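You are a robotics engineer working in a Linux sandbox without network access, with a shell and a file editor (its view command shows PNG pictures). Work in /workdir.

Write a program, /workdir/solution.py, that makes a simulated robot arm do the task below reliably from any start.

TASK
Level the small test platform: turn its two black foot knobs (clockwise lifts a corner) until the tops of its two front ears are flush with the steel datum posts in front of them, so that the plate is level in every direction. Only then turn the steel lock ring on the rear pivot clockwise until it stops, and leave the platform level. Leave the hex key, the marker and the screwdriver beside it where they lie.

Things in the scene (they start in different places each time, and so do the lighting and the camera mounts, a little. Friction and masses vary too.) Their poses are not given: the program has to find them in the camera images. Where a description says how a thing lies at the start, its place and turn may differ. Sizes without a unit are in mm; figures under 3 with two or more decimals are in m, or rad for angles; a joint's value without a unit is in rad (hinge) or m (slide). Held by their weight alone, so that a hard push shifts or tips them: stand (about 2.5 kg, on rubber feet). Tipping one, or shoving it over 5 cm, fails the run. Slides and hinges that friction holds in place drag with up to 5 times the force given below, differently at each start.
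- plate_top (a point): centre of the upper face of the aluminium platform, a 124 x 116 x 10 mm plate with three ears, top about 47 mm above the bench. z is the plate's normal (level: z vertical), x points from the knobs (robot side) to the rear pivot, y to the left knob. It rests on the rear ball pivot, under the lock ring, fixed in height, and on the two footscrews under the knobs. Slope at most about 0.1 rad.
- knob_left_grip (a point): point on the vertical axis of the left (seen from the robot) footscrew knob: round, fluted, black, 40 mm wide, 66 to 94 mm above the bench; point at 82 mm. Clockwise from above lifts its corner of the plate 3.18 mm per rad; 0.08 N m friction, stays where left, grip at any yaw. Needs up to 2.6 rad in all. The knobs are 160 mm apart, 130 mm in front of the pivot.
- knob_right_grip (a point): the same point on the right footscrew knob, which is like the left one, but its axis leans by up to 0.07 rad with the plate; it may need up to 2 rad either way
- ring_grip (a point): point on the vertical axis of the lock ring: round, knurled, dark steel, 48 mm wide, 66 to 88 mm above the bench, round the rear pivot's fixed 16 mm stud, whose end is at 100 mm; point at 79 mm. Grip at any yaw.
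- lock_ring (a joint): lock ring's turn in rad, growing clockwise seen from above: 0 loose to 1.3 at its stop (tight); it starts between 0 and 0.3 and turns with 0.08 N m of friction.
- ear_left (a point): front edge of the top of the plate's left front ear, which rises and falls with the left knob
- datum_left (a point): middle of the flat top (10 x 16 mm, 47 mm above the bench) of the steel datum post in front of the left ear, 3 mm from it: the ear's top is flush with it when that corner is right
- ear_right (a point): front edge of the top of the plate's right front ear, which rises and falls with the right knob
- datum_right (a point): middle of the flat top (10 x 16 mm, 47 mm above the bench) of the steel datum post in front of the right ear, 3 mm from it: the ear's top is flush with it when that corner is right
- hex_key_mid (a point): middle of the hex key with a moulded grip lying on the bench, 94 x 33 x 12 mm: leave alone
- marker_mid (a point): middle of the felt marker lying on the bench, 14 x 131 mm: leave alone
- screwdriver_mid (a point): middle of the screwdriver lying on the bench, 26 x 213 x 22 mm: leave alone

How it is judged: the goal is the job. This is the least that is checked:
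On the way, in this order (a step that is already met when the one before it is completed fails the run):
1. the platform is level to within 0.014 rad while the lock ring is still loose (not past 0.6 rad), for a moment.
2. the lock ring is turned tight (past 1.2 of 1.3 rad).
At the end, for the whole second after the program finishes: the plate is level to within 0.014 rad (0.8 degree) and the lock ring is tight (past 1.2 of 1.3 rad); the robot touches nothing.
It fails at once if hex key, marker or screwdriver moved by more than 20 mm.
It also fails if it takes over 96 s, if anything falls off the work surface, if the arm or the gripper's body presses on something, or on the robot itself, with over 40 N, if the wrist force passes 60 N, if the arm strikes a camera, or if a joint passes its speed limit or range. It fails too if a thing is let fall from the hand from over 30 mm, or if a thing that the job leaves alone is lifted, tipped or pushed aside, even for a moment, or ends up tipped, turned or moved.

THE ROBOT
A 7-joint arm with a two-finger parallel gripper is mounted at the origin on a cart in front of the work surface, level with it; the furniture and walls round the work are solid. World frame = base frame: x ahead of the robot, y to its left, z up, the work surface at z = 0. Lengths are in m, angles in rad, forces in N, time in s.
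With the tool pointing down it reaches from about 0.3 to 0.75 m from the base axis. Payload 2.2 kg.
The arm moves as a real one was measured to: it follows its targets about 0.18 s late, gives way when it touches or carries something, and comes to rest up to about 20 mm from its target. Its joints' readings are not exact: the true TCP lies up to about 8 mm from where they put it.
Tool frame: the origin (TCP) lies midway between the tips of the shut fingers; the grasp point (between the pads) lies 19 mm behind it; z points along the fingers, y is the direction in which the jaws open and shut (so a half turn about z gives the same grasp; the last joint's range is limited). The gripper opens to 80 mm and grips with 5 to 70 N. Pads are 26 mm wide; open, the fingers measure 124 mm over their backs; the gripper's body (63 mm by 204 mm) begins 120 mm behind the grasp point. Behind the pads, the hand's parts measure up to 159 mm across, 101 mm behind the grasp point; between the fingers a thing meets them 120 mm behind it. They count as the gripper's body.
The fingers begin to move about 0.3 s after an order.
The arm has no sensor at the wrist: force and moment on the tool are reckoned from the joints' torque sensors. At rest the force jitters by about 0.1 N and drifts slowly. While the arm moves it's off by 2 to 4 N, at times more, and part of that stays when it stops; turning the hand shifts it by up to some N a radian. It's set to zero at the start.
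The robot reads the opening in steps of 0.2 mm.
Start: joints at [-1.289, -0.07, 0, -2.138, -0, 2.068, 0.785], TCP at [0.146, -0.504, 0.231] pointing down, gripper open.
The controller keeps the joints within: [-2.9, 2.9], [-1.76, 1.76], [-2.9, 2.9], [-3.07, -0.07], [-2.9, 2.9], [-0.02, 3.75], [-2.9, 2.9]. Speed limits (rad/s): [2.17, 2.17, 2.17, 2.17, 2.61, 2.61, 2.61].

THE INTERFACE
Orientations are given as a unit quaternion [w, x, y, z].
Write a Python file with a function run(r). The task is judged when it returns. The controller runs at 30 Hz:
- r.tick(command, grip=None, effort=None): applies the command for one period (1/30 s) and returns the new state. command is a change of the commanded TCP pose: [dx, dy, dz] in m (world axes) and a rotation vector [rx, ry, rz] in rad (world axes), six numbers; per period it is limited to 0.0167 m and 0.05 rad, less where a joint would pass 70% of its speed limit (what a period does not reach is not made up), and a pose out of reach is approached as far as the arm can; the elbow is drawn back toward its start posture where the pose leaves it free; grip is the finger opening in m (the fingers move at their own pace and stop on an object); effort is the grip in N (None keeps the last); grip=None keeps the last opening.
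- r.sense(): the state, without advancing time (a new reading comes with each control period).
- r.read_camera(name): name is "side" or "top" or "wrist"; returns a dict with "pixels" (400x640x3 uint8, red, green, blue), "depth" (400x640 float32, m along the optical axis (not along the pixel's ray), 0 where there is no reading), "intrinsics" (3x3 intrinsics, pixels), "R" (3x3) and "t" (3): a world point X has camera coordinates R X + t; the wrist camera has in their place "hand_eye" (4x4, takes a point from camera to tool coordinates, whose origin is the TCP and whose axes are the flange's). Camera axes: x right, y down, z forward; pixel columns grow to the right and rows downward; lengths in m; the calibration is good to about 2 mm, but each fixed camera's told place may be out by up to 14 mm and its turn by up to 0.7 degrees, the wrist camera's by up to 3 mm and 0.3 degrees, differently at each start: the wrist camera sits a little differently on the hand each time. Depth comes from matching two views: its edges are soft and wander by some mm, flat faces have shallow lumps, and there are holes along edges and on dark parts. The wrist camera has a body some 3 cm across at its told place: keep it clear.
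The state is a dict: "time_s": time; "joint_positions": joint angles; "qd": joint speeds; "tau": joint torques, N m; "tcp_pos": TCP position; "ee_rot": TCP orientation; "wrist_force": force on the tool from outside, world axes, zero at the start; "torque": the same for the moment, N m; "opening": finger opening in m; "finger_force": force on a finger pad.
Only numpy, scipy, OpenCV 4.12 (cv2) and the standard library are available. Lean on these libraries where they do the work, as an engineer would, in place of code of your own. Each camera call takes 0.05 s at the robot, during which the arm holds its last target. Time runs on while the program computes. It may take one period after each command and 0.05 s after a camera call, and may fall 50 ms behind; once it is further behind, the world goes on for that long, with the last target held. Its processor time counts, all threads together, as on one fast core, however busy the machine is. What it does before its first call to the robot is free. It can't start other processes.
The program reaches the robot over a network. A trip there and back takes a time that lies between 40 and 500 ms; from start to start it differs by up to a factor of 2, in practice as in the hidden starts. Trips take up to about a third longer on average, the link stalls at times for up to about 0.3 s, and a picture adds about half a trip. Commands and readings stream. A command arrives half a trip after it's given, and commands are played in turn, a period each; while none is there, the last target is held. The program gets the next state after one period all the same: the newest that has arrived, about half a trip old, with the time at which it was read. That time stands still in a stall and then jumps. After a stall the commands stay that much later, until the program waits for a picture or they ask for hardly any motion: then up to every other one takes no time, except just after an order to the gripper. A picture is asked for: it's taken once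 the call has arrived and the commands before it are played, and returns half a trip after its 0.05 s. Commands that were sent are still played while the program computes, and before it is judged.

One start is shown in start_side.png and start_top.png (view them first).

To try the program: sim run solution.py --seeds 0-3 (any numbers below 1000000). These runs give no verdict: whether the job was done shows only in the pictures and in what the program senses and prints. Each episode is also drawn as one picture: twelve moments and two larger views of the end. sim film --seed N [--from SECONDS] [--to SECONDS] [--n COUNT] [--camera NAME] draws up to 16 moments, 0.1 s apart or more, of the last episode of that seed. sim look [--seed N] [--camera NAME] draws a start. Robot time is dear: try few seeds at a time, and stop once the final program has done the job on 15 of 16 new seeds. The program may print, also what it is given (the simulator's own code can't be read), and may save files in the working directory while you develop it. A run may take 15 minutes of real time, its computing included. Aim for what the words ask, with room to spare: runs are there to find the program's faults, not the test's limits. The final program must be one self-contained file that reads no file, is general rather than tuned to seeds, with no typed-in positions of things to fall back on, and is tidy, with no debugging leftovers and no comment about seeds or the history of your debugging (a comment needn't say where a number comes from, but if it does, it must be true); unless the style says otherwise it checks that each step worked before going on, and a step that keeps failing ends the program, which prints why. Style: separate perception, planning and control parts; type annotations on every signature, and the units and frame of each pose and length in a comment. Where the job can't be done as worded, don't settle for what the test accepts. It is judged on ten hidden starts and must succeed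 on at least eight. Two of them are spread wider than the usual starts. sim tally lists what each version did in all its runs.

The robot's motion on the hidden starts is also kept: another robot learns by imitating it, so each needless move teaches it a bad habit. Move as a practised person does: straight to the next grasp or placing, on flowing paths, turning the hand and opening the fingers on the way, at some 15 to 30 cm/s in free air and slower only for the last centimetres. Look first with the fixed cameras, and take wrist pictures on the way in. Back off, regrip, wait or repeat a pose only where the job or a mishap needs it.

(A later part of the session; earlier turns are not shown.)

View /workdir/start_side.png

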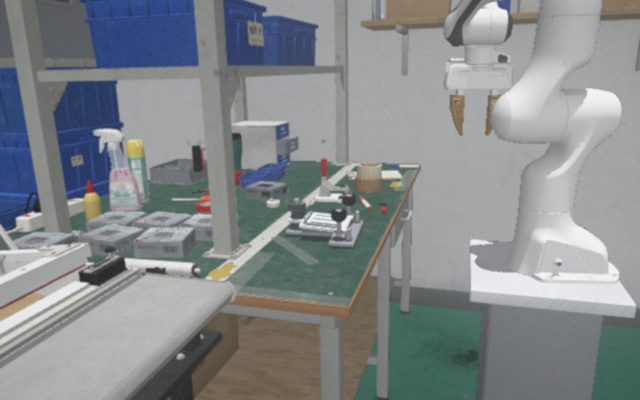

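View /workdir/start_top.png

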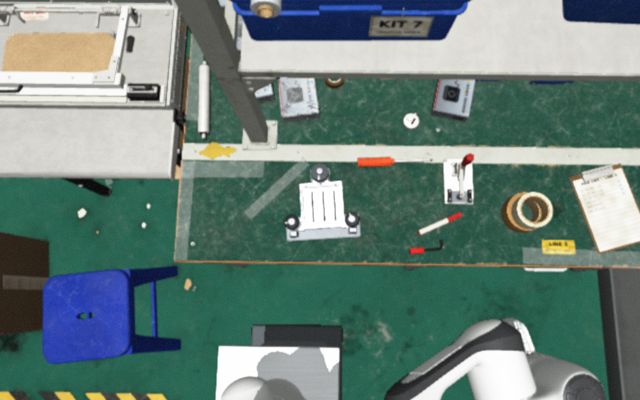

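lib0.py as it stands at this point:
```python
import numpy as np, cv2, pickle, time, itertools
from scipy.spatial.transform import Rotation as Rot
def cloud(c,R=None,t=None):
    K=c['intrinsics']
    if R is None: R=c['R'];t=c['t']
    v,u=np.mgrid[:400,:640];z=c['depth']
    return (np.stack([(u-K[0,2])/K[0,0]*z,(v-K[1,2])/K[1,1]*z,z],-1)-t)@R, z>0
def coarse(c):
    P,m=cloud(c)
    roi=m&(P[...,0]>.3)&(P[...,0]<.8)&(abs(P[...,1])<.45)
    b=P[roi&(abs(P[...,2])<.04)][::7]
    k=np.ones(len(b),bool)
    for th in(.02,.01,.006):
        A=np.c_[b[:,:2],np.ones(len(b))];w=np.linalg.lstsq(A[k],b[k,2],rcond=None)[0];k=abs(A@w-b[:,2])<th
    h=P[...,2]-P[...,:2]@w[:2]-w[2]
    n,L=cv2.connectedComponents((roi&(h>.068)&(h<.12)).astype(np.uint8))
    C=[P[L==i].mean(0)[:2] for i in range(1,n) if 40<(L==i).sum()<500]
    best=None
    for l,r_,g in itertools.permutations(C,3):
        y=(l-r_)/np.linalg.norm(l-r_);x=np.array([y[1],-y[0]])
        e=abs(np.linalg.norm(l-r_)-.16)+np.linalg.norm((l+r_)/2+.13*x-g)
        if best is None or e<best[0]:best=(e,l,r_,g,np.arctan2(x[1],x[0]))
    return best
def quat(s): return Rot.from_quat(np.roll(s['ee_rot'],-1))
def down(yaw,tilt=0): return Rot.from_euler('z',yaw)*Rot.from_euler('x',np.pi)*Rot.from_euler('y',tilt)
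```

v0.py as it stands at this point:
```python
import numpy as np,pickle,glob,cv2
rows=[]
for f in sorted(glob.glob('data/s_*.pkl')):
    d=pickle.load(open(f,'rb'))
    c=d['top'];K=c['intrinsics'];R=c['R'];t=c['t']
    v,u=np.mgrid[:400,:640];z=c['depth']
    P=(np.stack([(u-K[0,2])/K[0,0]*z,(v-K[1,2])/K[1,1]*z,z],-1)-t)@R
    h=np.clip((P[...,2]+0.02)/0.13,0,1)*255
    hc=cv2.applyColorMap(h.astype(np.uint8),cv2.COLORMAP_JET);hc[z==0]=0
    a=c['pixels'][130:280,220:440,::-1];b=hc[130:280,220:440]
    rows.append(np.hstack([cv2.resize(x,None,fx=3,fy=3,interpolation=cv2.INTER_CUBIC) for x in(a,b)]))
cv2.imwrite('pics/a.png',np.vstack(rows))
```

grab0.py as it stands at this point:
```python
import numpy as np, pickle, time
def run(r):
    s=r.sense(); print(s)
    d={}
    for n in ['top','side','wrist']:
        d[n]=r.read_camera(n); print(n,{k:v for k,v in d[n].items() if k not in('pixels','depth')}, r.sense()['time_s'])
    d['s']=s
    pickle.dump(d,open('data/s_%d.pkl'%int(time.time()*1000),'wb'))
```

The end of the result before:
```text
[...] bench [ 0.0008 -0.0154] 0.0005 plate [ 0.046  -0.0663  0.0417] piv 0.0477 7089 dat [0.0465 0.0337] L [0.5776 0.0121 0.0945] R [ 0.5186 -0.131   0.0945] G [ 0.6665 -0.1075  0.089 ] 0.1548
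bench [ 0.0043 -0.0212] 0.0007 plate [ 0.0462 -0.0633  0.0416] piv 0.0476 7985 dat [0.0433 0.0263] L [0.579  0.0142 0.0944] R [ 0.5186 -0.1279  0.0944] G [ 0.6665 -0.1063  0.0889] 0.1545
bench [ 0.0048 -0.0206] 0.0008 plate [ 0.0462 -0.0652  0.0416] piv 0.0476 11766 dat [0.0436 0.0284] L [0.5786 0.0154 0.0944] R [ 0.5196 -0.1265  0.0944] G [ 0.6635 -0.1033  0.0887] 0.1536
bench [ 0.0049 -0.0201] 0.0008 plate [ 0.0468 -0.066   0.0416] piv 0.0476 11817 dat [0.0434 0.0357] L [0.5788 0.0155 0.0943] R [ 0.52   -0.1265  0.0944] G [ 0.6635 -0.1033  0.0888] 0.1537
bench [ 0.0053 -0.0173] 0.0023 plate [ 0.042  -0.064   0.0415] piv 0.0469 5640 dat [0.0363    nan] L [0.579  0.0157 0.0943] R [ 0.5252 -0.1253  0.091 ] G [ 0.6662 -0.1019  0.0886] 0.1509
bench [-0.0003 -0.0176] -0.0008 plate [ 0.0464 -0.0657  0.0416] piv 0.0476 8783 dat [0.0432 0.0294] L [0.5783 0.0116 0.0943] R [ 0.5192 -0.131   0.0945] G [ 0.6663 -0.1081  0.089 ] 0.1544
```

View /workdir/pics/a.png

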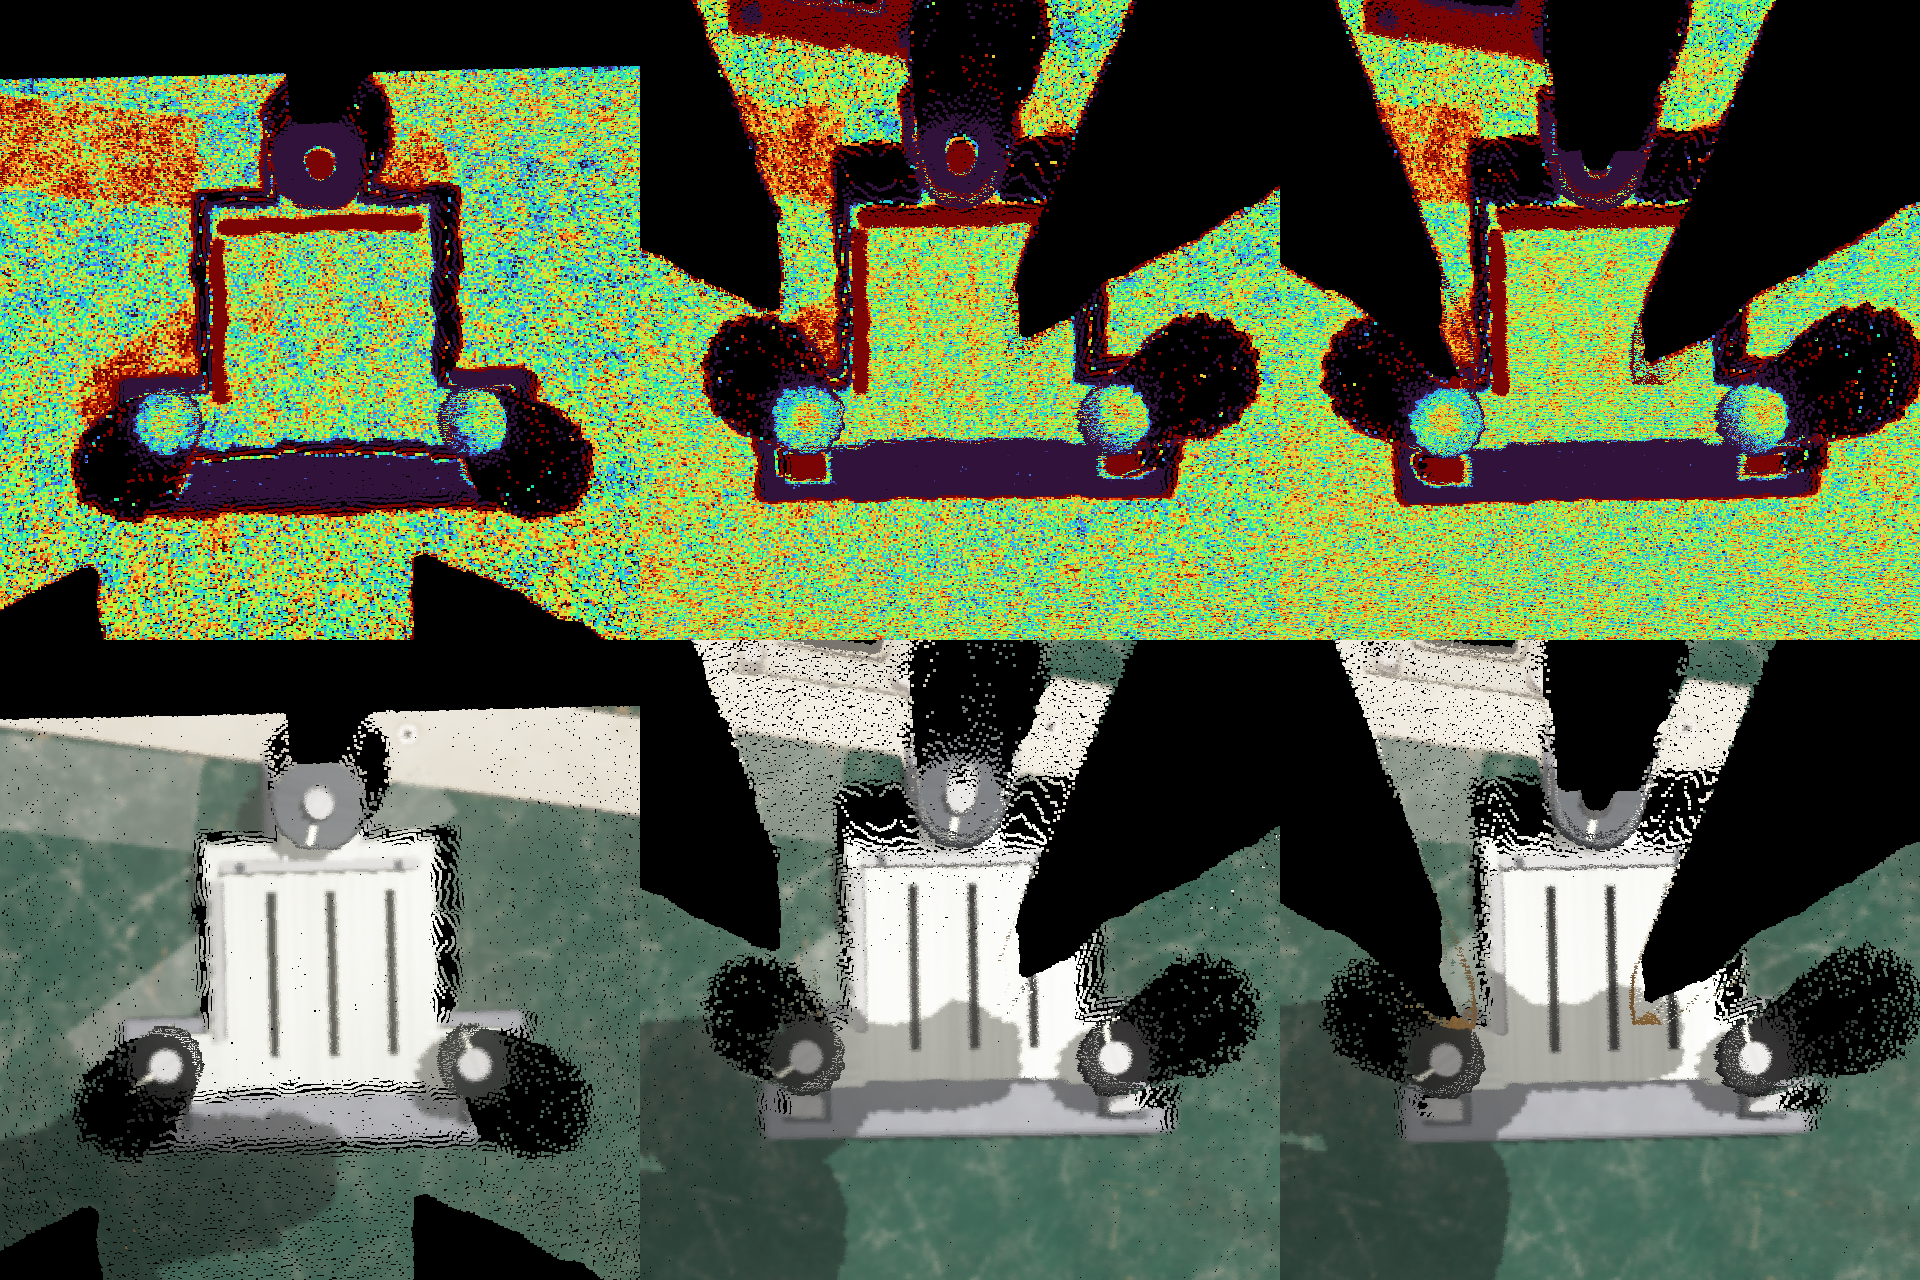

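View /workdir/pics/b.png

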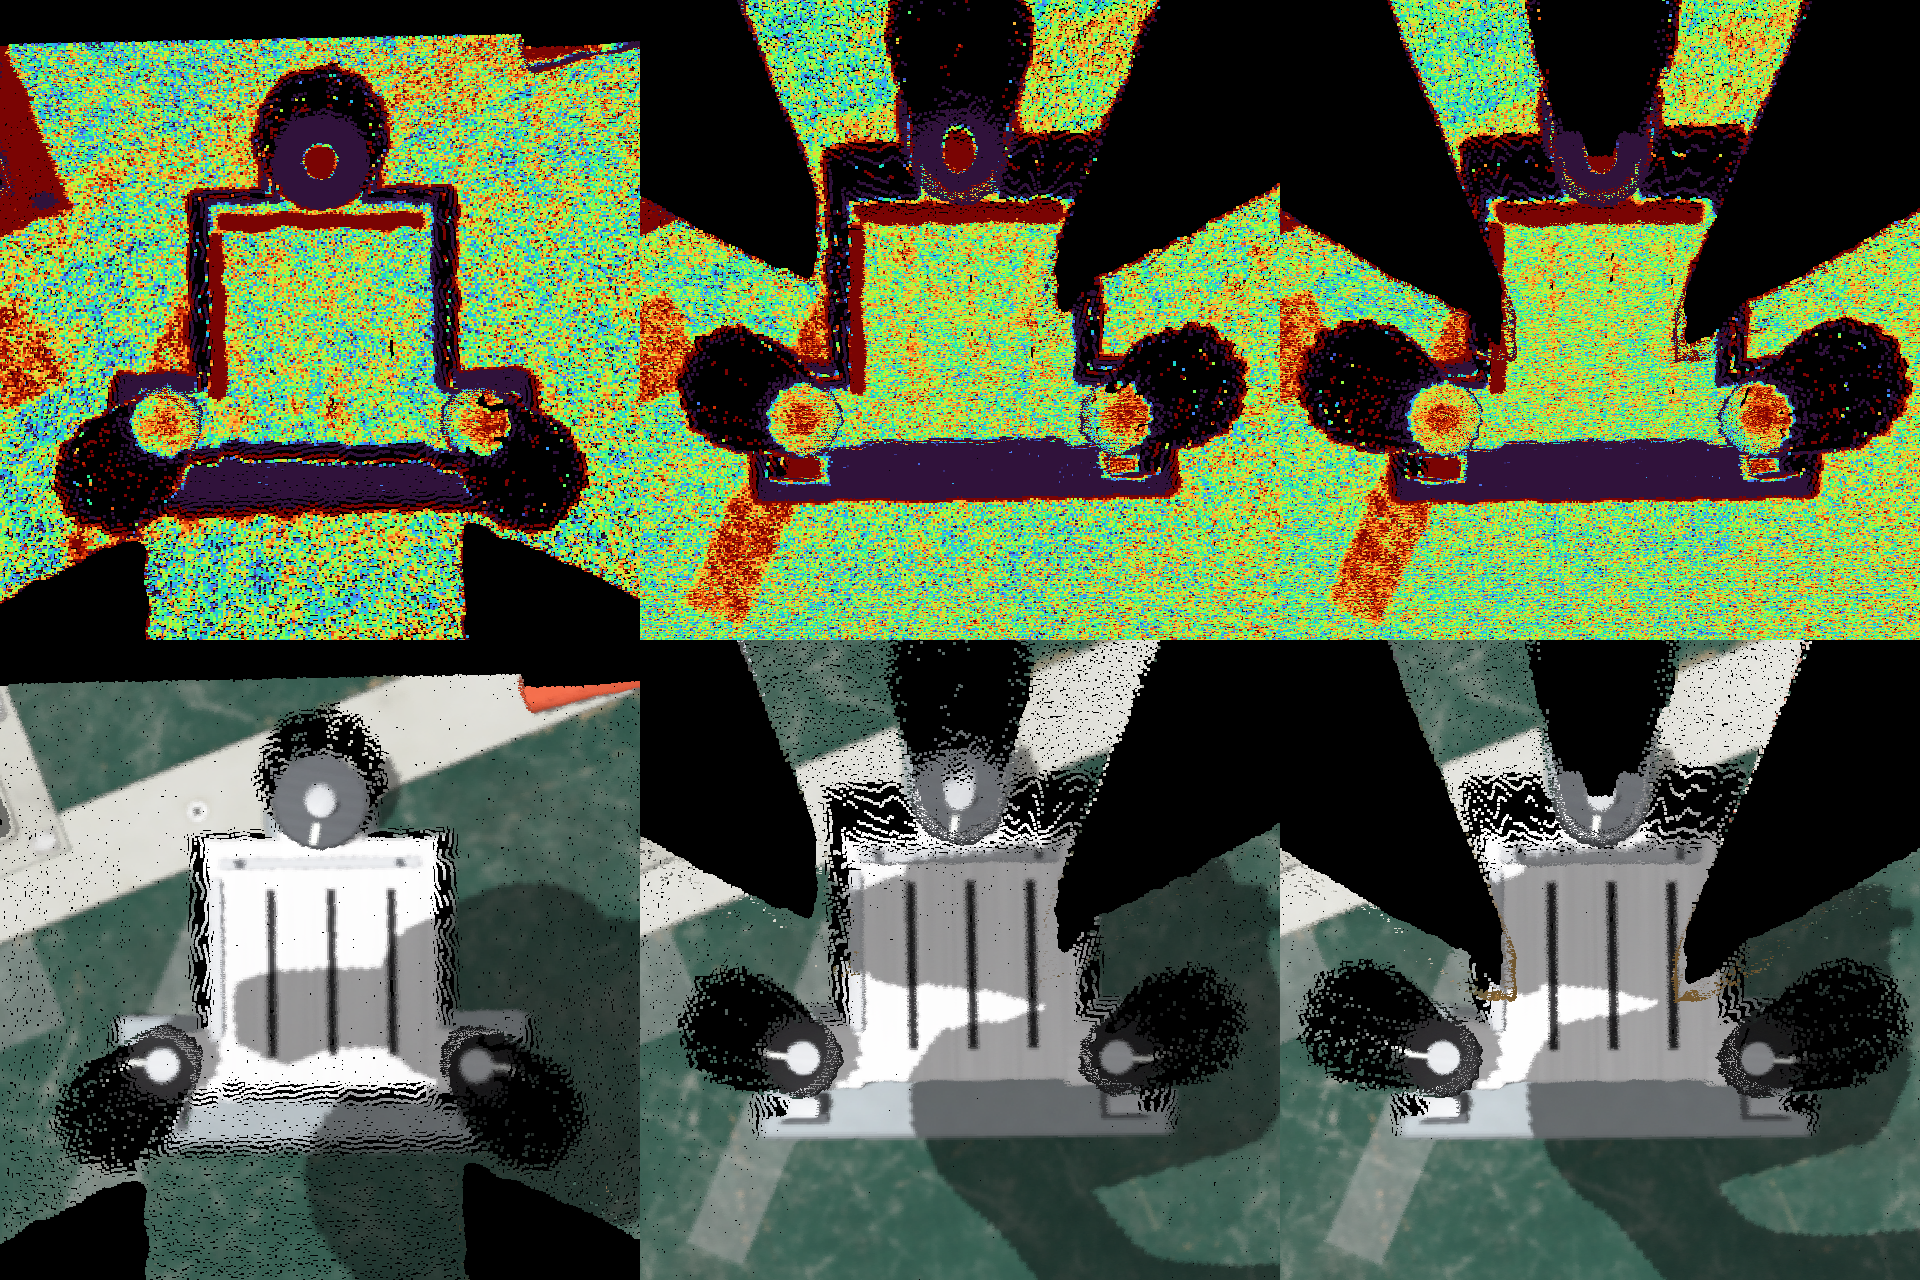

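```bash
cd /workdir; cat > plot.py <<'E'
import numpy as np,cv2
def plot(t,panels,fn,W=1600,H=190):
    ims=[]
    for name,Y in panels:
        Y=np.asarray(Y,float).reshape(len(t),-1);im=np.full((H,W,3),255,np.uint8);lo,hi=np.nanmin(Y),np.nanmax(Y)+1e-9
        X=lambda a:(60+(a-t[0])/(t[-1]-t[0])*(W-70));Z=lambda y:H-15-(y-lo)/(hi-lo)*(H-25)
        for s in range(int(t[0])+1,int(t[-1])+1): cv2.line(im,(int(X(s)),0),(int(X(s)),H),(230,)*3);cv2.putText(im,str(s),(int(X(s)),H-2),0,.35,(0,0,0))
        for y in np.linspace(lo,hi,5): cv2.putText(im,'%.3g'%y,(0,int(Z(y))),0,.38,(0,0,0))
        if lo<0<hi: cv2.line(im,(60,int(Z(0))),(W,int(Z(0))),(180,)*3)
        for j in range(Y.shape[1]): cv2.polylines(im,[np.c_[X(t),Z(Y[:,j])].astype(np.int32)],False,[(0,0,220),(0,160,0),(220,0,0),(0,0,0),(200,0,200),(0,180,200),(150,150,0)][j],1,cv2.LINE_AA)
        cv2.putText(im,name,(70,14),0,.5,(0,0,0));ims.append(im)
    cv2.imwrite(fn,np.vstack(ims))
E
cat > v4.py <<'E'
from lib0 import *;from plot import plot;import glob
d=pickle.load(open(sorted(glob.glob('data/e1_*'))[0],'rb'));L=d['log']
t=np.array([l[3]['time_s'] for l in L]);g=lambda k:np.array([l[3][k] for l in L]);pc=np.array([l[0] for l in L])
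er=np.array([(quat(l[3])*down(l[1],l[2]).inv()).as_rotvec() for l in L])
plot(t,[('cmd',pc),('err',np.clip(g('tcp_pos')-pc,-.02,.02)),('rot err',np.clip(er,-.06,.06)),('q',g('joint_positions')),('F',g('wrist_force')),('M',g('torque')),('tau7',g('tau')[:,6])],'pics/a.png')
def fk(q):
    a=[0,0,0,.0825,-.0825,0,.088];dd=[.333,0,.316,0,.384,0,0];al=np.pi/2*np.array([0,-1,1,1,-1,1,1]);T=np.eye(4)
    for i in range(7):
        c,s,ca,sa=np.cos(q[i]),np.sin(q[i]),np.cos(al[i]),np.sin(al[i])
        T=T@np.array([[c,-s,0,a[i]],[s*ca,c*ca,-sa,-dd[i]*sa],[s*sa,c*sa,ca,dd[i]*ca],[0,0,0,1]])
    return T
for l in L[::150]:
    T=fk(l[3]['joint_positions']);print(T[:3,:3].T@(l[3]['tcp_pos']-T[:3,3]),l[3]['joint_positions'].round(2),l[1])
E
python3 v4.py
```

View /workdir/pics/a.png

```bash
cd /workdir; sed -i "s/for n in \['top','side','wrist'\]/for n in ['top','side']/; s/print(s)/pass/; s/; print(n,.*$//" grab0.py; cat grab0.py; sim run grab0.py --seeds 4-27 | grep -c ran; python3 -c "
from lib0 import *
import glob
for f in sorted(glob.glob('data/s_*.pkl')):
    d=pickle.load(open(f,'rb'));e,l,r,g,y=coarse(d['top']);p,m=cloud(d['top'])
    k=m&(p[...,2]>.15)&(p[...,2]<.3)&(p[...,0]>.4)&(p[...,0]<.8)&(abs(p[...,1]-.05)<.15)
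    k2=m&(p[...,2]>.42)&(p[...,2]<.47)&(p[...,0]>.5)&(p[...,0]<.8)&(abs(p[...,1]+.15)<.15)
    print(f[-10:],round(e,3),l.round(3),r.round(3),g.round(3),round(y,2),'post',np.percentile(p[k],10,axis=0)[:2].round(3),'shelf',np.percentile(p[k2][:,0],3).round(3), round(d['s']['time_s'],2))
"
```

```text
[-4.21162886e-16 -6.19135424e-16  3.12300000e-01] [-1.29 -0.07  0.   -2.14  0.    2.07  0.78] -1.2883876246531636
[-4.31527392e-16 -6.28301598e-16  3.12300000e-01] [-0.21  0.    0.2  -2.33  0.02  2.32  0.6 ] 0.162829270284924
[6.61194217e-16 3.24958127e-16 3.12300000e-01] [-0.06  0.06  0.05 -2.27  0.01  2.32 -2.06] 3.1354354267966196
[6.16471546e-16 3.90652621e-16 3.12300000e-01] [ 0.01  0.11  0.03 -2.22  0.    2.32 -2.3 ] 2.8485953130162196
```

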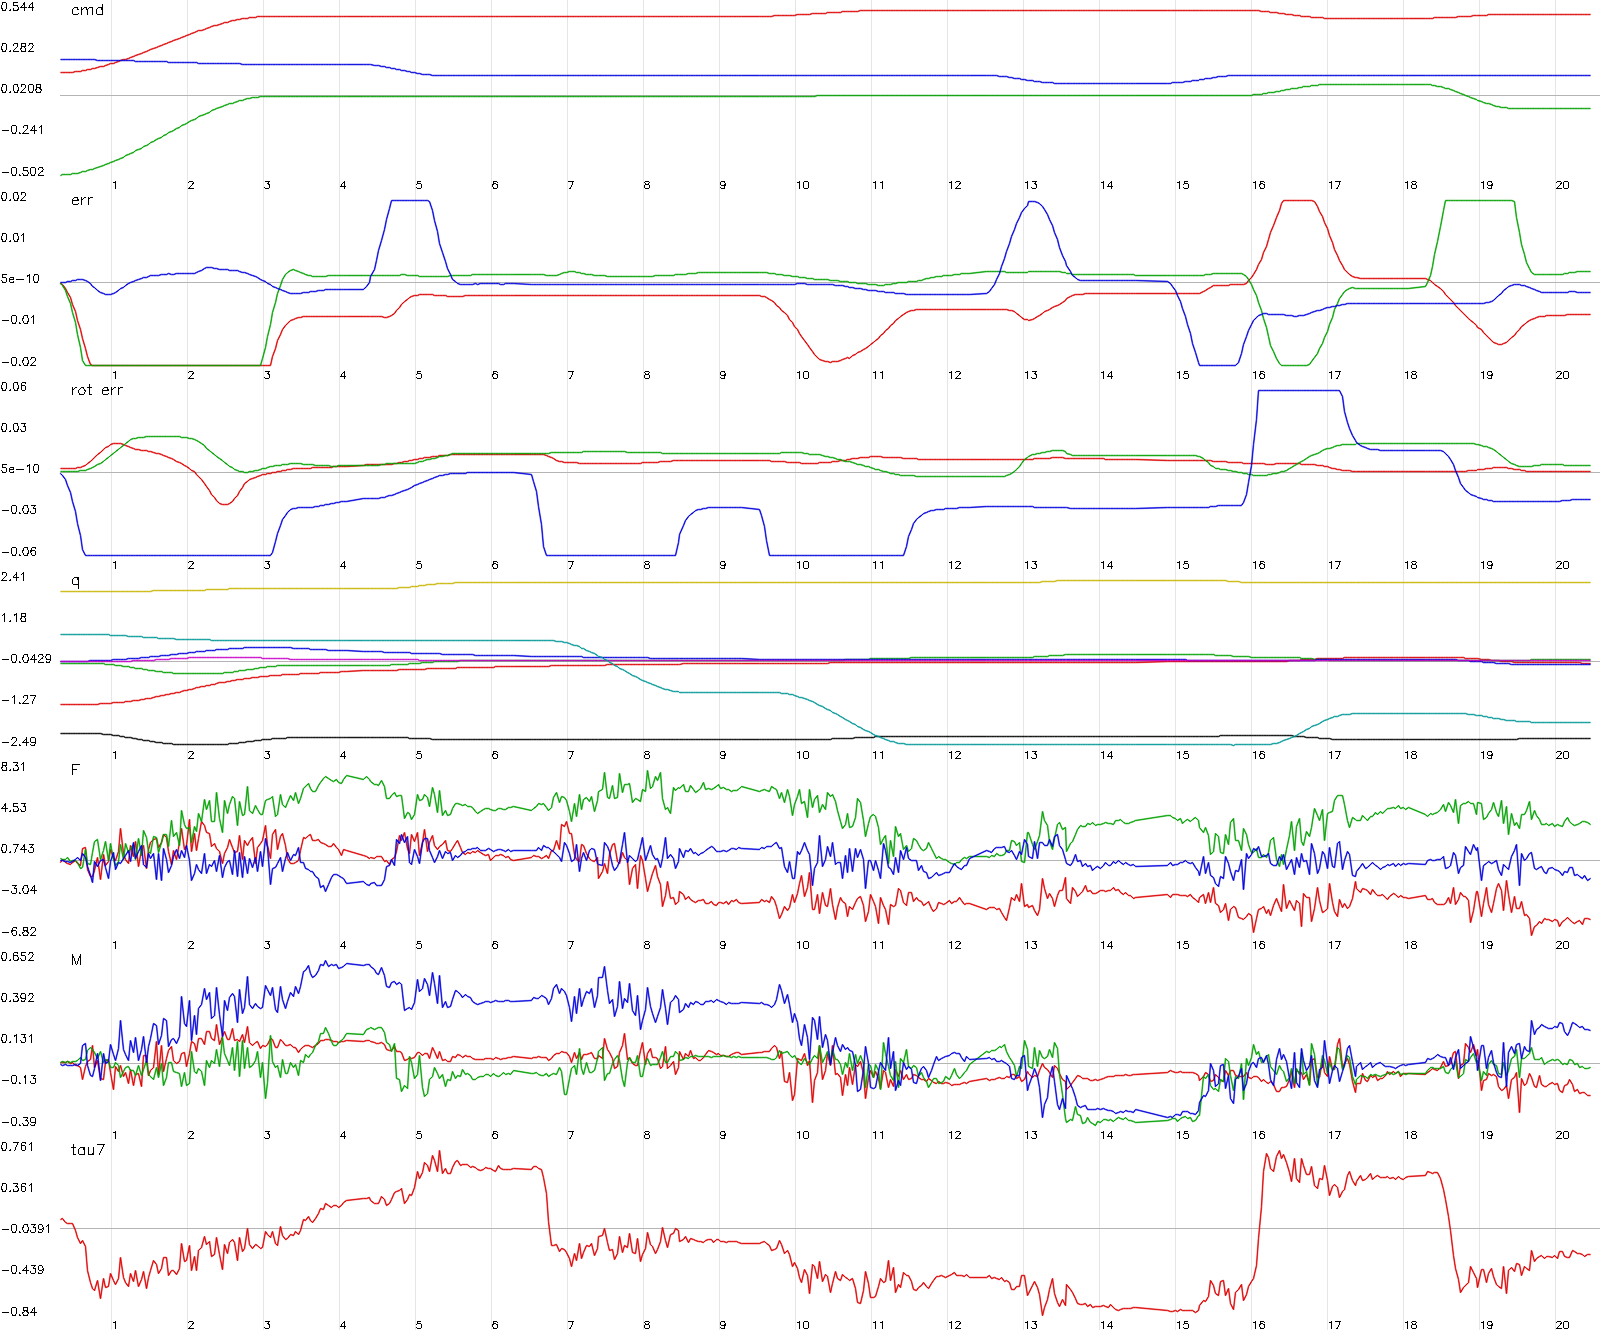

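```text
import numpy as np, pickle, time
def run(r):
    s=r.sense(); pass
    d={}
    for n in ['top','side']:
        d[n]=r.read_camera(n)
    d['s']=s
    pickle.dump(d,open('data/s_%d.pkl'%int(time.time()*1000),'wb'))
24
708700.pkl 0.01 [0.583 0.018] [ 0.525 -0.125] [ 0.671 -0.1  ] -0.38 post [0.72  0.054] shelf 0.728 0.0
709025.pkl 0.008 [0.492 0.072] [ 0.517 -0.08 ] [0.631 0.016] 0.16 post [0.701 0.067] shelf 0.715 0.0
709377.pkl 0.016 [ 0.489 -0.04 ] [ 0.512 -0.191] [ 0.624 -0.088] 0.15 post [0.713 0.043] shelf 0.722 0.0
709701.pkl 0.009 [ 0.577 -0.045] [ 0.518 -0.187] [ 0.665 -0.168] -0.4 post [0.723 0.056] shelf 0.731 0.0
938517.pkl 0.007 [ 0.538 -0.042] [ 0.503 -0.195] [ 0.65  -0.144] -0.22 post [0.709 0.051] shelf 0.721 0.0
938616.pkl 0.008 [0.53  0.022] [ 0.532 -0.133] [ 0.663 -0.051] 0.01 post [0.714 0.046] shelf 0.723 0.0
938635.pkl 0.009 [0.475 0.05 ] [ 0.426 -0.094] [ 0.574 -0.066] -0.33 post [0.703 0.054] shelf 0.713 0.0
938806.pkl 0.01 [0.501 0.207] [0.501 0.053] [0.627 0.128] 0.0 post [0.708 0.053] shelf 0.722 0.0
942855.pkl 0.008 [ 0.506 -0.016] [ 0.507 -0.172] [ 0.635 -0.098] 0.0 post [0.712 0.056] shelf 0.721 0.0
942973.pkl 0.007 [0.508 0.052] [ 0.544 -0.098] [0.653 0.006] 0.24 post [0.728 0.06 ] shelf 0.737 0.0
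943232.pkl 0.01 [0.435 0.003] [ 0.444 -0.151] [ 0.564 -0.066] 0.06 post [0.692 0.05 ] shelf 0.706 0.0
943295.pkl 0.007 [0.452 0.006] [ 0.435 -0.147] [ 0.572 -0.087] -0.11 post [0.71  0.042] shelf 0.723 0.0
947072.pkl 0.012 [0.6   0.068] [ 0.522 -0.067] [ 0.666 -0.065] -0.52 post [0.708 0.057] shelf 0.721 0.0
947148.pkl 0.013 [ 0.621 -0.004] [0.474 0.043] [ 0.514 -0.105] -1.89 post [0.706 0.067] shelf 0.719 0.0
947174.pkl 0.008 [0.531 0.168] [0.516 0.013] [0.65  0.077] -0.1 post [0.723 0.055] shelf 0.733 0.0
948258.pkl 0.008 [ 0.476 -0.087] [ 0.49  -0.241] [ 0.611 -0.155] 0.09 post [0.708 0.06 ] shelf 0.723 0.0
951167.pkl 0.01 [ 0.516 -0.197] [ 0.648 -0.119] [ 0.518 -0.044] 2.1 post [0.697 0.059] shelf 0.707 0.0
951409.pkl 0.009 [ 0.599 -0.01 ] [0.495 0.101] [ 0.454 -0.043] -2.39 post [0.711 0.06 ] shelf 0.725 0.0
951701.pkl 0.009 [0.63  0.064] [0.512 0.16 ] [0.49  0.011] -2.25 post [0.702 0.043] shelf 0.71 0.0
952619.pkl 0.01 [0.514 0.244] [0.485 0.095] [0.625 0.145] -0.19 post [0.717 0.065] shelf 0.731 0.0
955198.pkl 0.01 [ 0.502 -0.078] [ 0.49  -0.231] [ 0.626 -0.16 ] -0.07 post [0.708 0.042] shelf 0.719 0.0
955506.pkl 0.008 [0.545 0.012] [ 0.529 -0.145] [ 0.668 -0.085] -0.1 post [0.722 0.059] shelf 0.73 0.0
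956257.pkl 0.012 [ 0.477 -0.132] [ 0.48  -0.286] [ 0.608 -0.201] 0.02 post [0.707 0.048] shelf 0.718 0.0
957130.pkl 0.013 [ 0.524 -0.033] [ 0.449 -0.165] [ 0.594 -0.163] -0.52 post [0.713 0.037] shelf 0.72 0.0
960186.pkl 0.01 [0.518 0.033] [ 0.462 -0.113] [ 0.606 -0.089] -0.36 post [0.701 0.069] shelf 0.713 0.0
960270.pkl 0.01 [ 0.478 -0.043] [ 0.475 -0.199] [ 0.601 -0.123] -0.02 post [0.696 0.052] shelf 0.709 0.0
960433.pkl 0.009 [ 0.616 -0.158] [ 0.49  -0.073] [ 0.481 -0.224] -2.16 post [0.7   0.048] shelf 0.714 0.0
961410.pkl 0.005 [0.484 0.052] [ 0.479 -0.106] [ 0.611 -0.028] -0.04 post [0.714 0.051] shelf 0.73 0.0
```

```bash
cd /workdir; cat > p_head.py <<'E'
"""Level the test platform with its two foot knobs, then tighten its lock ring.

Lengths are in m, angles in rad, times in s, forces in N.  Frames:
  world  the robot's base frame as the joint readings give it, z up;
  bench  the world frame, tilted and raised a little so that the bench top as one
         picture shows it is z = 0 (this takes out the errors of arm and camera);
  stand  origin on the bench midway between the knobs, x to the pivot, y to the left knob;
  tool   origin at the TCP, z along the fingers, y along the jaws' travel.
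A yaw grows anticlockwise seen from above; a turn of a knob or the ring grows clockwise.
"""
from __future__ import annotations

import itertools
from collections import deque
from dataclasses import dataclass, replace
from typing import Any, Callable

import cv2
import numpy as np
from scipy.spatial.transform import Rotation

Array = np.ndarray
Reading = dict[str, Any]  # a state or a picture, as the robot hands it over


class StepFailed(Exception):
    """A step did not work; the message says why."""


# ------------------------------------------------------------------ the platform


@dataclass(frozen=True)
class Dial:
    """A round part that is gripped from above and turned about its upright axis."""
    name: str
    xy: tuple[float, float]  # its axis, m, stand frame
    width: float             # m
    grip_z: float            # height of the grasp point, m above the bench
    top_z: float             # height of its upper face, m above the bench
    cap_z: float             # height of the bright disc on its axis, m above the bench


LEFT = Dial("left knob", (0.0, 0.08), 0.040, 0.084, 0.094, 0.094)
RIGHT = Dial("right knob", (0.0, -0.08), 0.040, 0.084, 0.094, 0.094)
RING = Dial("lock ring", (0.13, 0.0), 0.048, 0.082, 0.088, 0.100)
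DIALS = (LEFT, RIGHT, RING)

CAP_RADIUS = 0.008                             # m
PLATE_FLAT = ((-0.004, -0.050), (0.086, 0.042))  # bare part of the plate: corners, m, stand frame
PLATE_Z = 0.047                                # level plate and datum posts, m above the bench
LIFT_PER_RAD = 0.00318                         # m that a corner rises per rad of its knob
RING_STOP = 1.3                                # rad


@dataclass(frozen=True)
class Stand:
    """Where the platform stands."""
    origin: Array  # between the knobs on the bench top, m, world frame
    yaw: float     # heading of the stand's x axis, rad, world frame
    lean: Array    # rotation vector (x, y) that takes world z to the bench's normal, rad

    def rotation(self) -> Array:
        """Matrix that takes stand axes to world axes."""
        return (Rotation.from_rotvec([*self.lean, 0.0]) * Rotation.from_euler("z", self.yaw)).as_matrix()

    def grip_point(self, dial: Dial) -> Array:
        """Grasp point of a dial, m, world frame."""
        return self.origin + self.rotation() @ [*dial.xy, dial.grip_z]


E
cat > p_perc.py <<'E'
# -------------------------------------------------------------------- perception


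@dataclass(frozen=True)
class Survey:
    """What one wrist picture tells; None where the thing was hidden."""
    stand: Stand
    slope: Array | None       # the plate's rise along stand x and y, rad
    ring_turn: float | None   # rad from loose
    depth_scale: float        # true distance per unit of the wrist camera's depth

    def turn_needed(self, knob: Dial) -> float:
        """Clockwise turn, rad, that brings a knob's ear to the height of pivot and datum."""
        return float(self.slope @ np.subtract(RING.xy, knob.xy)) / LIFT_PER_RAD


def fit_plane(points: Array, bands: tuple[float, ...]) -> Array:
    """(a, b, c) of z = a x + b y + c through points (m), refitted inside ever narrower bands (m)."""
    design = np.c_[points[:, :2], np.ones(len(points))]
    plane = np.array([0.0, 0.0, np.median(points[:, 2])])
    for band in bands:
        near = np.abs(design @ plane - points[:, 2]) < band
        plane = np.linalg.lstsq(design[near], points[near, 2], rcond=None)[0]
    return plane


def rigid_fit(model: Array, seen: Array) -> tuple[Array, float, float]:
    """Origin (m), yaw (rad) and worst misfit (m) of planar model points laid on seen ones."""
    a, b = model @ [1, 1j], seen @ [1, 1j]
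    yaw = float(np.angle(np.vdot(a - a.mean(), b - b.mean())))
    offsets = b - a * np.exp(1j * yaw)
    origin = offsets.mean()
    return np.array([origin.real, origin.imag]), yaw, float(np.abs(offsets - origin).max())


class View:
    """One picture, with its depth turned into points in the bench frame."""

    def __init__(self, picture: Reading, rotation: Array, position: Array, centre: Array,
                 radius: float, stride: int, depth_scale: float = 1.0) -> None:
        """rotation, position (m): the camera in the world frame.  The bench is fitted within
        radius (m) of centre (x, y in m, world frame), from every stride-th pixel."""
        self.intrinsics = picture["intrinsics"]
        self.grey = cv2.cvtColor(picture["pixels"], cv2.COLOR_RGB2GRAY)
        depth = cv2.medianBlur(picture["depth"], 5)[::stride, ::stride] * depth_scale
        rows, cols = np.mgrid[:self.grey.shape[0]:stride, :self.grey.shape[1]:stride]
        rays = np.dstack([cols, rows, np.ones_like(cols)]) @ (rotation @ np.linalg.inv(self.intrinsics)).T
        world = rays * depth[..., None] + position
        self.valid = depth > 0

        near = np.hypot(world[..., 0] - centre[0], world[..., 1] - centre[1]) < radius
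        low = world[self.valid & near & (np.abs(world[..., 2]) < 0.04)][::5]
        if len(low) < 300:
            raise StepFailed("the bench is not in view")
        noise = 0.002 * position[2]  # m; grows with the distance
        a, b, c = fit_plane(low, (0.01 + 2 * noise, 6 * noise, 3 * noise, 1.5 * noise, noise, noise))
        self.lean = np.array([b, -a])                                    # rad, as in Stand
        self.level = Rotation.from_rotvec([b, -a, 0.0]).as_matrix()      # bench axes to world axes
        hinge = np.array([centre[0], centre[1], 0.0])
        self.shift = hinge + [0.0, 0.0, a * centre[0] + b * centre[1] + c] - self.level @ hinge
        self.points = self.to_bench(world)                               # m, bench frame
        self.rotation = self.level.T @ rotation                          # camera axes to bench axes
        self.position = self.to_bench(position)                          # camera, m, bench frame

    def to_bench(self, world: Array) -> Array:
        """Points (m) from the world frame into the bench frame."""
        return (world - self.shift) @ self.level

    def stand_at(self, xy: Array, yaw: float) -> Stand:
        """The stand whose origin (m) and yaw (rad) are given in the bench frame."""
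        return Stand(self.level @ [*xy, 0.0] + self.shift, yaw, self.lean)

    def between(self, low: float, high: float) -> Array:
        """Mask of the points between two heights, m above the bench."""
        return self.valid & (self.points[..., 2] > low) & (self.points[..., 2] < high)

    def brightness(self, xy: Array, z: float) -> Array:
        """Log grey level at a grid of points xy at height z (m, bench frame); NaN off the picture."""
        spots = np.dstack([xy, np.full(xy.shape[:2], z)])
        pixels = (spots - self.position) @ self.rotation @ self.intrinsics.T
        pixels = (pixels[..., :2] / pixels[..., 2:]).astype(np.float32)
        grey = cv2.remap(self.grey.astype(np.float32), pixels, None, cv2.INTER_LINEAR, borderValue=np.nan)
        return np.log(grey + 8.0)


def find_stand(top: Reading) -> tuple[Stand, Array]:
    """From the top camera: the stand, roughly, and the tall things round it.

    The latter are points, m, in world axes from the stand's origin."""
    reach_centre, reach_radius = np.array([0.55, 0.0]), 0.5  # m, world frame: the bench within reach
    view = View(top, top["R"].T, -top["R"].T @ top["t"], reach_centre, reach_radius, stride=1)
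    in_reach = np.linalg.norm(view.points[..., :2] - reach_centre, axis=-1) < reach_radius
    count, labels, stats, _ = cv2.connectedComponentsWithStats(
        (view.between(0.070, 0.115) & in_reach).astype(np.uint8))
    blobs = [view.points[labels == i][:, :2].mean(axis=0) for i in range(1, count)
             if 40 < stats[i, cv2.CC_STAT_AREA] < 600]
    plate = view.points[view.between(0.030, 0.062) & in_reach][:, :2]

    # The three dials form an almost regular triangle: the plate's corners tell which is the ring.
    model = np.array([dial.xy for dial in DIALS])
    best_cover, best = 0, None
    for triple in itertools.permutations(blobs, 3):
        if not all(0.12 < np.hypot(*(p - q)) < 0.19 for p, q in itertools.combinations(triple, 2)):
            continue
        xy, yaw, misfit = rigid_fit(model, np.array(triple))
        cover = int(on_plate(to_stand(plate, xy, yaw)).sum())
        if misfit < 0.015 and abs(yaw) < np.pi / 2 and cover > best_cover:
            best_cover, best = cover, (xy, yaw)
    if best_cover < 400:
        raise StepFailed("the top camera does not show the platform")

    tall = view.points[view.between(0.12, 0.65)] - [*best[0], 0.0]
    tall = tall[np.hypot(tall[:, 0], tall[:, 1]) < 0.33]
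    hidden_side = tall + [0.03, 0.0, 0.0]  # what the camera sees is the near face of something solid
    cell = np.array([0.004, 0.008, 0.02])  # m
    cells, counts = np.unique(np.round(np.r_[tall, hidden_side] / cell).astype(np.int16), axis=0,
                              return_counts=True)
    return view.stand_at(*best), cells[counts > 1] * cell


def to_stand(xy: Array, origin: Array, yaw: float) -> Array:
    """Planar points (m) from the bench frame into the frame of a stand at origin (m), yaw (rad)."""
    return (xy - origin) @ np.array([[np.cos(yaw), -np.sin(yaw)], [np.sin(yaw), np.cos(yaw)]])


def on_plate(xy: Array) -> Array:
    """Mask of the planar points (m, stand frame) that lie over the bare part of the plate."""
    return np.all((xy > PLATE_FLAT[0]) & (xy < PLATE_FLAT[1]), axis=-1)


def find_cap(view: View, dial: Dial, guess: Array, search: float) -> tuple[Array, float] | None:
    """Centre (x, y) and height of a dial's bright cap, m, bench frame, within search (m) of guess."""
    tops = view.points[view.between(dial.top_z - 0.005, dial.cap_z + 0.004)]
    tops = tops[np.linalg.norm(tops[:, :2] - guess, axis=1) < dial.width / 2 + search]
    if len(tops) < 100:
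        return None
    middle = tops[:, :2].mean(axis=0)
    step, reach, rim = 0.0004, 55, 29  # m per cell; half sizes of patch and template in cells
    offsets = np.dstack(np.mgrid[-reach:reach + 1, -reach:reach + 1]) * step
    patch = view.brightness(middle + offsets, dial.cap_z)
    radii = np.linalg.norm(offsets, axis=-1)[reach - rim:reach + rim + 1, reach - rim:reach + rim + 1]
    template = np.clip((CAP_RADIUS - radii) / 0.001, -1, 1).astype(np.float32)
    scores = cv2.matchTemplate(np.nan_to_num(patch, nan=np.nanmin(patch)), template, cv2.TM_CCOEFF_NORMED,
                               mask=(radii < rim * step).astype(np.float32))
    _, score, _, (col, row) = cv2.minMaxLoc(np.nan_to_num(scores, nan=0.0, posinf=0.0))
    centre = middle + offsets[row + rim, col + rim]
    cap = tops[np.linalg.norm(tops[:, :2] - centre, axis=1) < 0.6 * CAP_RADIUS, 2]
    if score < 0.7 or len(cap) < 10 or np.linalg.norm(centre - guess) > search:
        return None
    return centre, float(np.median(cap))


def plate_slope(view: View, origin: Array, yaw: float) -> Array | None:
    """The plate's rise along stand x and y, rad, for a stand at origin (m), yaw (rad), bench frame."""
    band = view.between(PLATE_Z - 0.022, PLATE_Z + 0.018).astype(np.uint8)
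    points = view.points[cv2.erode(band, np.ones((7, 7), np.uint8)) > 0]  # clear of soft edges
    points[:, :2] = to_stand(points[:, :2], origin, yaw)
    points = points[on_plate(points[:, :2])]
    if len(points) < 400 or np.linalg.eigvalsh(np.cov(points[:, :2].T))[0] < 0.014 ** 2:
        return None
    return fit_plane(points, (0.02, 0.003, 0.0015, 0.001))[:2]


def ring_turn(view: View, centre: Array, yaw: float) -> float | None:
    """The ring's turn (rad) from its white mark, which points at the knobs when it is loose.

    centre (m) and the stand's yaw (rad) are in the bench frame."""
    turns = np.arange(-0.5, RING_STOP + 0.5, 0.01)
    radii = np.linspace(0.014, 0.021, 8)
    heading = yaw + np.pi - turns
    spokes = np.c_[np.cos(heading), np.sin(heading)][:, None] * radii[:, None]
    profile = np.median(view.brightness(centre + spokes, RING.top_z), axis=1)
    profile = np.convolve(profile, np.ones(11) / 11, "same")
    side = 22  # samples from the mark's middle to the dark steel beside it
    ridge = np.nan_to_num(profile[side:-side] - np.maximum(profile[:-2 * side], profile[2 * side:]))
    if ridge.max() < 0.15:
        return None
    peak = int(ridge.argmax())
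    around = slice(max(peak - 12, 0), peak + 13)
    return float(np.average(turns[side:-side][around], weights=np.maximum(ridge[around] - ridge.max() / 3, 0)))


def tool_rotation(state: Reading) -> Rotation:
    """The measured orientation of the tool in the world frame."""
    return Rotation.from_quat(np.roll(state["ee_rot"], -1))


def survey(picture: Reading, state: Reading, prior: Stand, depth_scale: float | None) -> Survey:
    """Measure stand, plate and ring in a wrist picture taken at rest.

    Without a depth_scale the prior counts as rough, and the dials' known heights give the scale."""
    tool, hand_eye = tool_rotation(state).as_matrix(), picture["hand_eye"]
    view = View(picture, tool @ hand_eye[:3, :3], state["tcp_pos"] + tool @ hand_eye[:3, 3],
                prior.origin[:2], radius=0.25, stride=2, depth_scale=depth_scale or 1.0)
    guesses = {dial: view.to_bench(prior.grip_point(dial))[:2] for dial in DIALS}
    search = 0.012 if depth_scale else 0.04
    caps = {dial: cap for dial in DIALS if (cap := find_cap(view, dial, guesses[dial], search))}

    if len(caps) >= 2:
        origin, yaw, misfit = rigid_fit(np.array([dial.xy for dial in caps]),
                                        np.array([centre for centre, _ in caps.values()]))
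        if misfit > 0.006:
            raise StepFailed("the knobs and ring in the wrist picture do not fit the platform")
    elif depth_scale:
        origin, yaw = view.to_bench(prior.origin)[:2], prior.yaw
        for dial, (centre, _) in caps.items():
            origin = origin + centre - guesses[dial]
    else:
        raise StepFailed("the wrist camera does not show the knobs")
    stand = view.stand_at(origin, yaw)
    if not depth_scale:
        scale = float(np.mean([dial.cap_z / height for dial, (_, height) in caps.items()]))
        return survey(picture, state, stand, scale)
    turn = ring_turn(view, caps[RING][0], yaw) if RING in caps else None
    return Survey(stand, plate_slope(view, origin, yaw), turn, depth_scale)


E
cat p_head.py p_perc.py > perc.py; cat > t1.py <<'E'
import perc,glob,pickle,time,numpy as np
from perc import *
np.set_printoptions(precision=4,suppress=True,linewidth=200)
for f in sorted(glob.glob('data/s_*.pkl')):
    t=time.process_time();st,ob=find_stand(pickle.load(open(f,'rb'))['top']);print(st.origin,round(st.yaw,2),st.lean,len(ob),round(time.process_time()-t,3))
oc=perc.find_cap
def fc(v,d,g,s):
    r=oc(v,d,g,s);out.append((d.name[:2],r));return r
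perc.find_cap=fc
for f in sorted(glob.glob('data/e1_*')):
    d=pickle.load(open(f,'rb'));st,ob=find_stand(d['top']);print(st)
    for c,s in d['shots']:
        out=[];t=time.process_time()
        try: v=survey(c,s,st,None)
        except StepFailed as e: print(e);continue
        print(v.stand.origin,round(v.stand.yaw,3),v.slope,v.ring_turn,round(v.depth_scale,4),round(time.process_time()-t,3))
        o=[r for n,r in out[3:]];print('      ',[None if r is None else round(r[1],4) for r in o],[round(np.linalg.norm(o[i][0]-o[j][0]),4) for i,j in((0,1),(0,2),(1,2)) if o[i] and o[j]])
E
OMP_NUM_THREADS=1 python3 t1.py
```

```text
[ 0.5537 -0.0538  0.0077] -0.37 [0.0011 0.0021] 3701 0.074
[ 0.5047 -0.0028 -0.0098] 0.17 [0.0112 0.0005] 2901 0.053
[ 0.5    -0.1149  0.0058] 0.18 [-0.0063  0.0005] 3614 0.055
[ 0.5486 -0.115   0.0062] -0.4 [ 0.0053 -0.0054] 3734 0.059
[ 0.5231 -0.1167 -0.0015] -0.21 [-0.0054 -0.002 ] 3701 0.056
[ 0.5331 -0.0536 -0.0111] 0.01 [0.0012 0.0033] 3539 0.056
[ 0.4508 -0.0223 -0.013 ] -0.33 [0.0036 0.0049] 2318 0.05
[ 0.5019  0.1305 -0.0013] 0.01 [ 0.0027 -0.0113] 1806 0.044
[ 0.5076 -0.0941 -0.0016] -0.02 [0.0115 0.0007] 3779 0.059
[ 0.5282 -0.0227 -0.0077] 0.23 [-0.0024 -0.0028] 2911 0.052
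[ 0.4383 -0.0737 -0.0004] 0.06 [-0.0005  0.004 ] 2286 0.047
[ 0.4446 -0.0708  0.0012] -0.11 [-0.0013 -0.0009] 1753 0.045
[ 0.56    0.0024 -0.002 ] -0.55 [ 0.0059 -0.0063] 3463 0.056
[ 0.4966 -0.0317  0.0044] 0.24 [-0.0028 -0.0009] 3286 0.054
[0.5234 0.0916 0.002 ] -0.11 [ 0.0038 -0.01  ] 2068 0.047
[ 0.4832 -0.164   0.0043] 0.07 [0.0049 0.0047] 3513 0.057
[ 0.5184 -0.1206  0.0002] -0.0 [0.0034 0.002 ] 3982 0.06
[ 0.4754  0.029  -0.0086] -0.29 [ 0.0084 -0.0004] 2232 0.048
[0.5016 0.0848 0.0066] -0.15 [-0.0046 -0.0031] 2194 0.048
[ 0.4997  0.1709 -0.0013] -0.2 [ 0.0056 -0.0049] 1536 0.043
[ 0.4973 -0.1548  0.0088] -0.07 [-0.0068  0.0027] 3871 0.057
[ 0.5405 -0.0667  0.0129] -0.12 [ 0.0075 -0.0084] 3740 0.056
[ 0.4795 -0.2093  0.005 ] 0.05 [ 0.0034 -0.0045] 3622 0.054
[ 0.4854 -0.0986  0.0014] -0.52 [ 0.0004 -0.0009] 3279 0.053
[ 0.4896 -0.0408 -0.0055] -0.37 [0.0034 0.0032] 3127 0.053
[ 0.4759 -0.12   -0.0064] -0.01 [0.0048 0.0023] 3621 0.056
[ 0.4865 -0.149  -0.0149] -0.06 [-0.0049  0.004 ] 3727 0.056
[ 0.4818 -0.0283 -0.0056] -0.01 [-0.0098 -0.002 ] 2550 0.047
Stand(origin=array([ 0.5047, -0.0028, -0.0098]), yaw=0.16929748268928532, lean=array([0.0112, 0.0005]))
[ 0.5135 -0.0273  0.004 ] 0.122 [ 0.0721 -0.0358] 0.23545072583927276 1.0032 0.043
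       [0.0944, 0.0941, 0.0994] [np.float64(0.1546), np.float64(0.1518), np.float64(0.152)]
[ 0.5139 -0.0249  0.0043] 0.123 [ 0.0757 -0.0364] None 1.0001 0.038
       [0.0943, 0.0937, None] [np.float64(0.1544)]
[ 0.5141 -0.0279  0.004 ] 0.128 [ 0.0746 -0.0372] 0.21167698705876323 1.0017 0.037
       [0.0945, 0.0942, 0.0994] [np.float64(0.1544), np.float64(0.1503), np.float64(0.1512)]
[ 0.5172 -0.0266  0.0041] 0.126 [ 0.0754 -0.0363] 0.25045069316665364 1.001 0.038
       [0.0946, 0.0943, 0.0991] [np.float64(0.1546), np.float64(0.1507), np.float64(0.1506)]
[ 0.5169 -0.0253  0.0044] 0.127 [ 0.076  -0.0369] None 0.9978 0.04
       [0.0942, 0.0938, None] [np.float64(0.1535)]
[ 0.5168 -0.0251  0.0045] 0.127 [ 0.0756 -0.038 ] None 0.9975 0.039
       [0.0942, 0.0938, None] [np.float64(0.1536)]
the wrist camera does not show the knobs
[ 0.5161 -0.0288  0.0034] 0.124 [ 0.0744 -0.0373] None 0.9992 0.038
       [0.0941, 0.0939, None] [np.float64(0.1544)]
Stand(origin=array([ 0.5537, -0.0538,  0.0077]), yaw=-0.3713404083256769, lean=array([0.0011, 0.0021]))
[ 0.545  -0.0597  0.0051] -0.4 [ 0.0469 -0.0652] 0.16298857627162833 0.9867 0.037
       [0.0942, 0.0941, 0.0996] [np.float64(0.155), np.float64(0.1512), np.float64(0.1511)]
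[ 0.5451 -0.0579  0.0046] -0.398 [ 0.0459 -0.0641] 0.15070588810262295 0.9861 0.038
       [0.0943, 0.0941, 0.0995] [np.float64(0.1549), np.float64(0.1508), np.float64(0.151)]
[ 0.547  -0.0593  0.0048] -0.397 [ 0.0452 -0.0645] 0.1446275666892428 0.9856 0.037
       [0.0944, 0.094, 0.0995] [np.float64(0.1543), np.float64(0.1501), np.float64(0.1503)]
[ 0.5494 -0.0568  0.0043] -0.4 [ 0.0468 -0.0624] 0.18773953287738362 0.9864 0.037
       [0.0944, 0.0941, 0.0994] [np.float64(0.1548), np.float64(0.1503), np.float64(0.1501)]
[ 0.5497 -0.0556  0.0047] -0.396 [ 0.047  -0.0636] None 0.9828 0.039
       [0.094, 0.094, None] [np.float64(0.1541)]
[ 0.5498 -0.0554  0.0046] -0.398 [ 0.047  -0.0641] None 0.9832 0.039
       [0.0939, 0.094, None] [np.float64(0.1539)]
the wrist camera does not show the knobs
[ 0.5487 -0.06    0.0034] -0.397 [ 0.0469 -0.0639] 0.18511493902642936 0.9857 0.037
       [0.0942, 0.0942, 0.0995] [np.float64(0.1547), np.float64(0.1503), np.float64(0.1497)]
```

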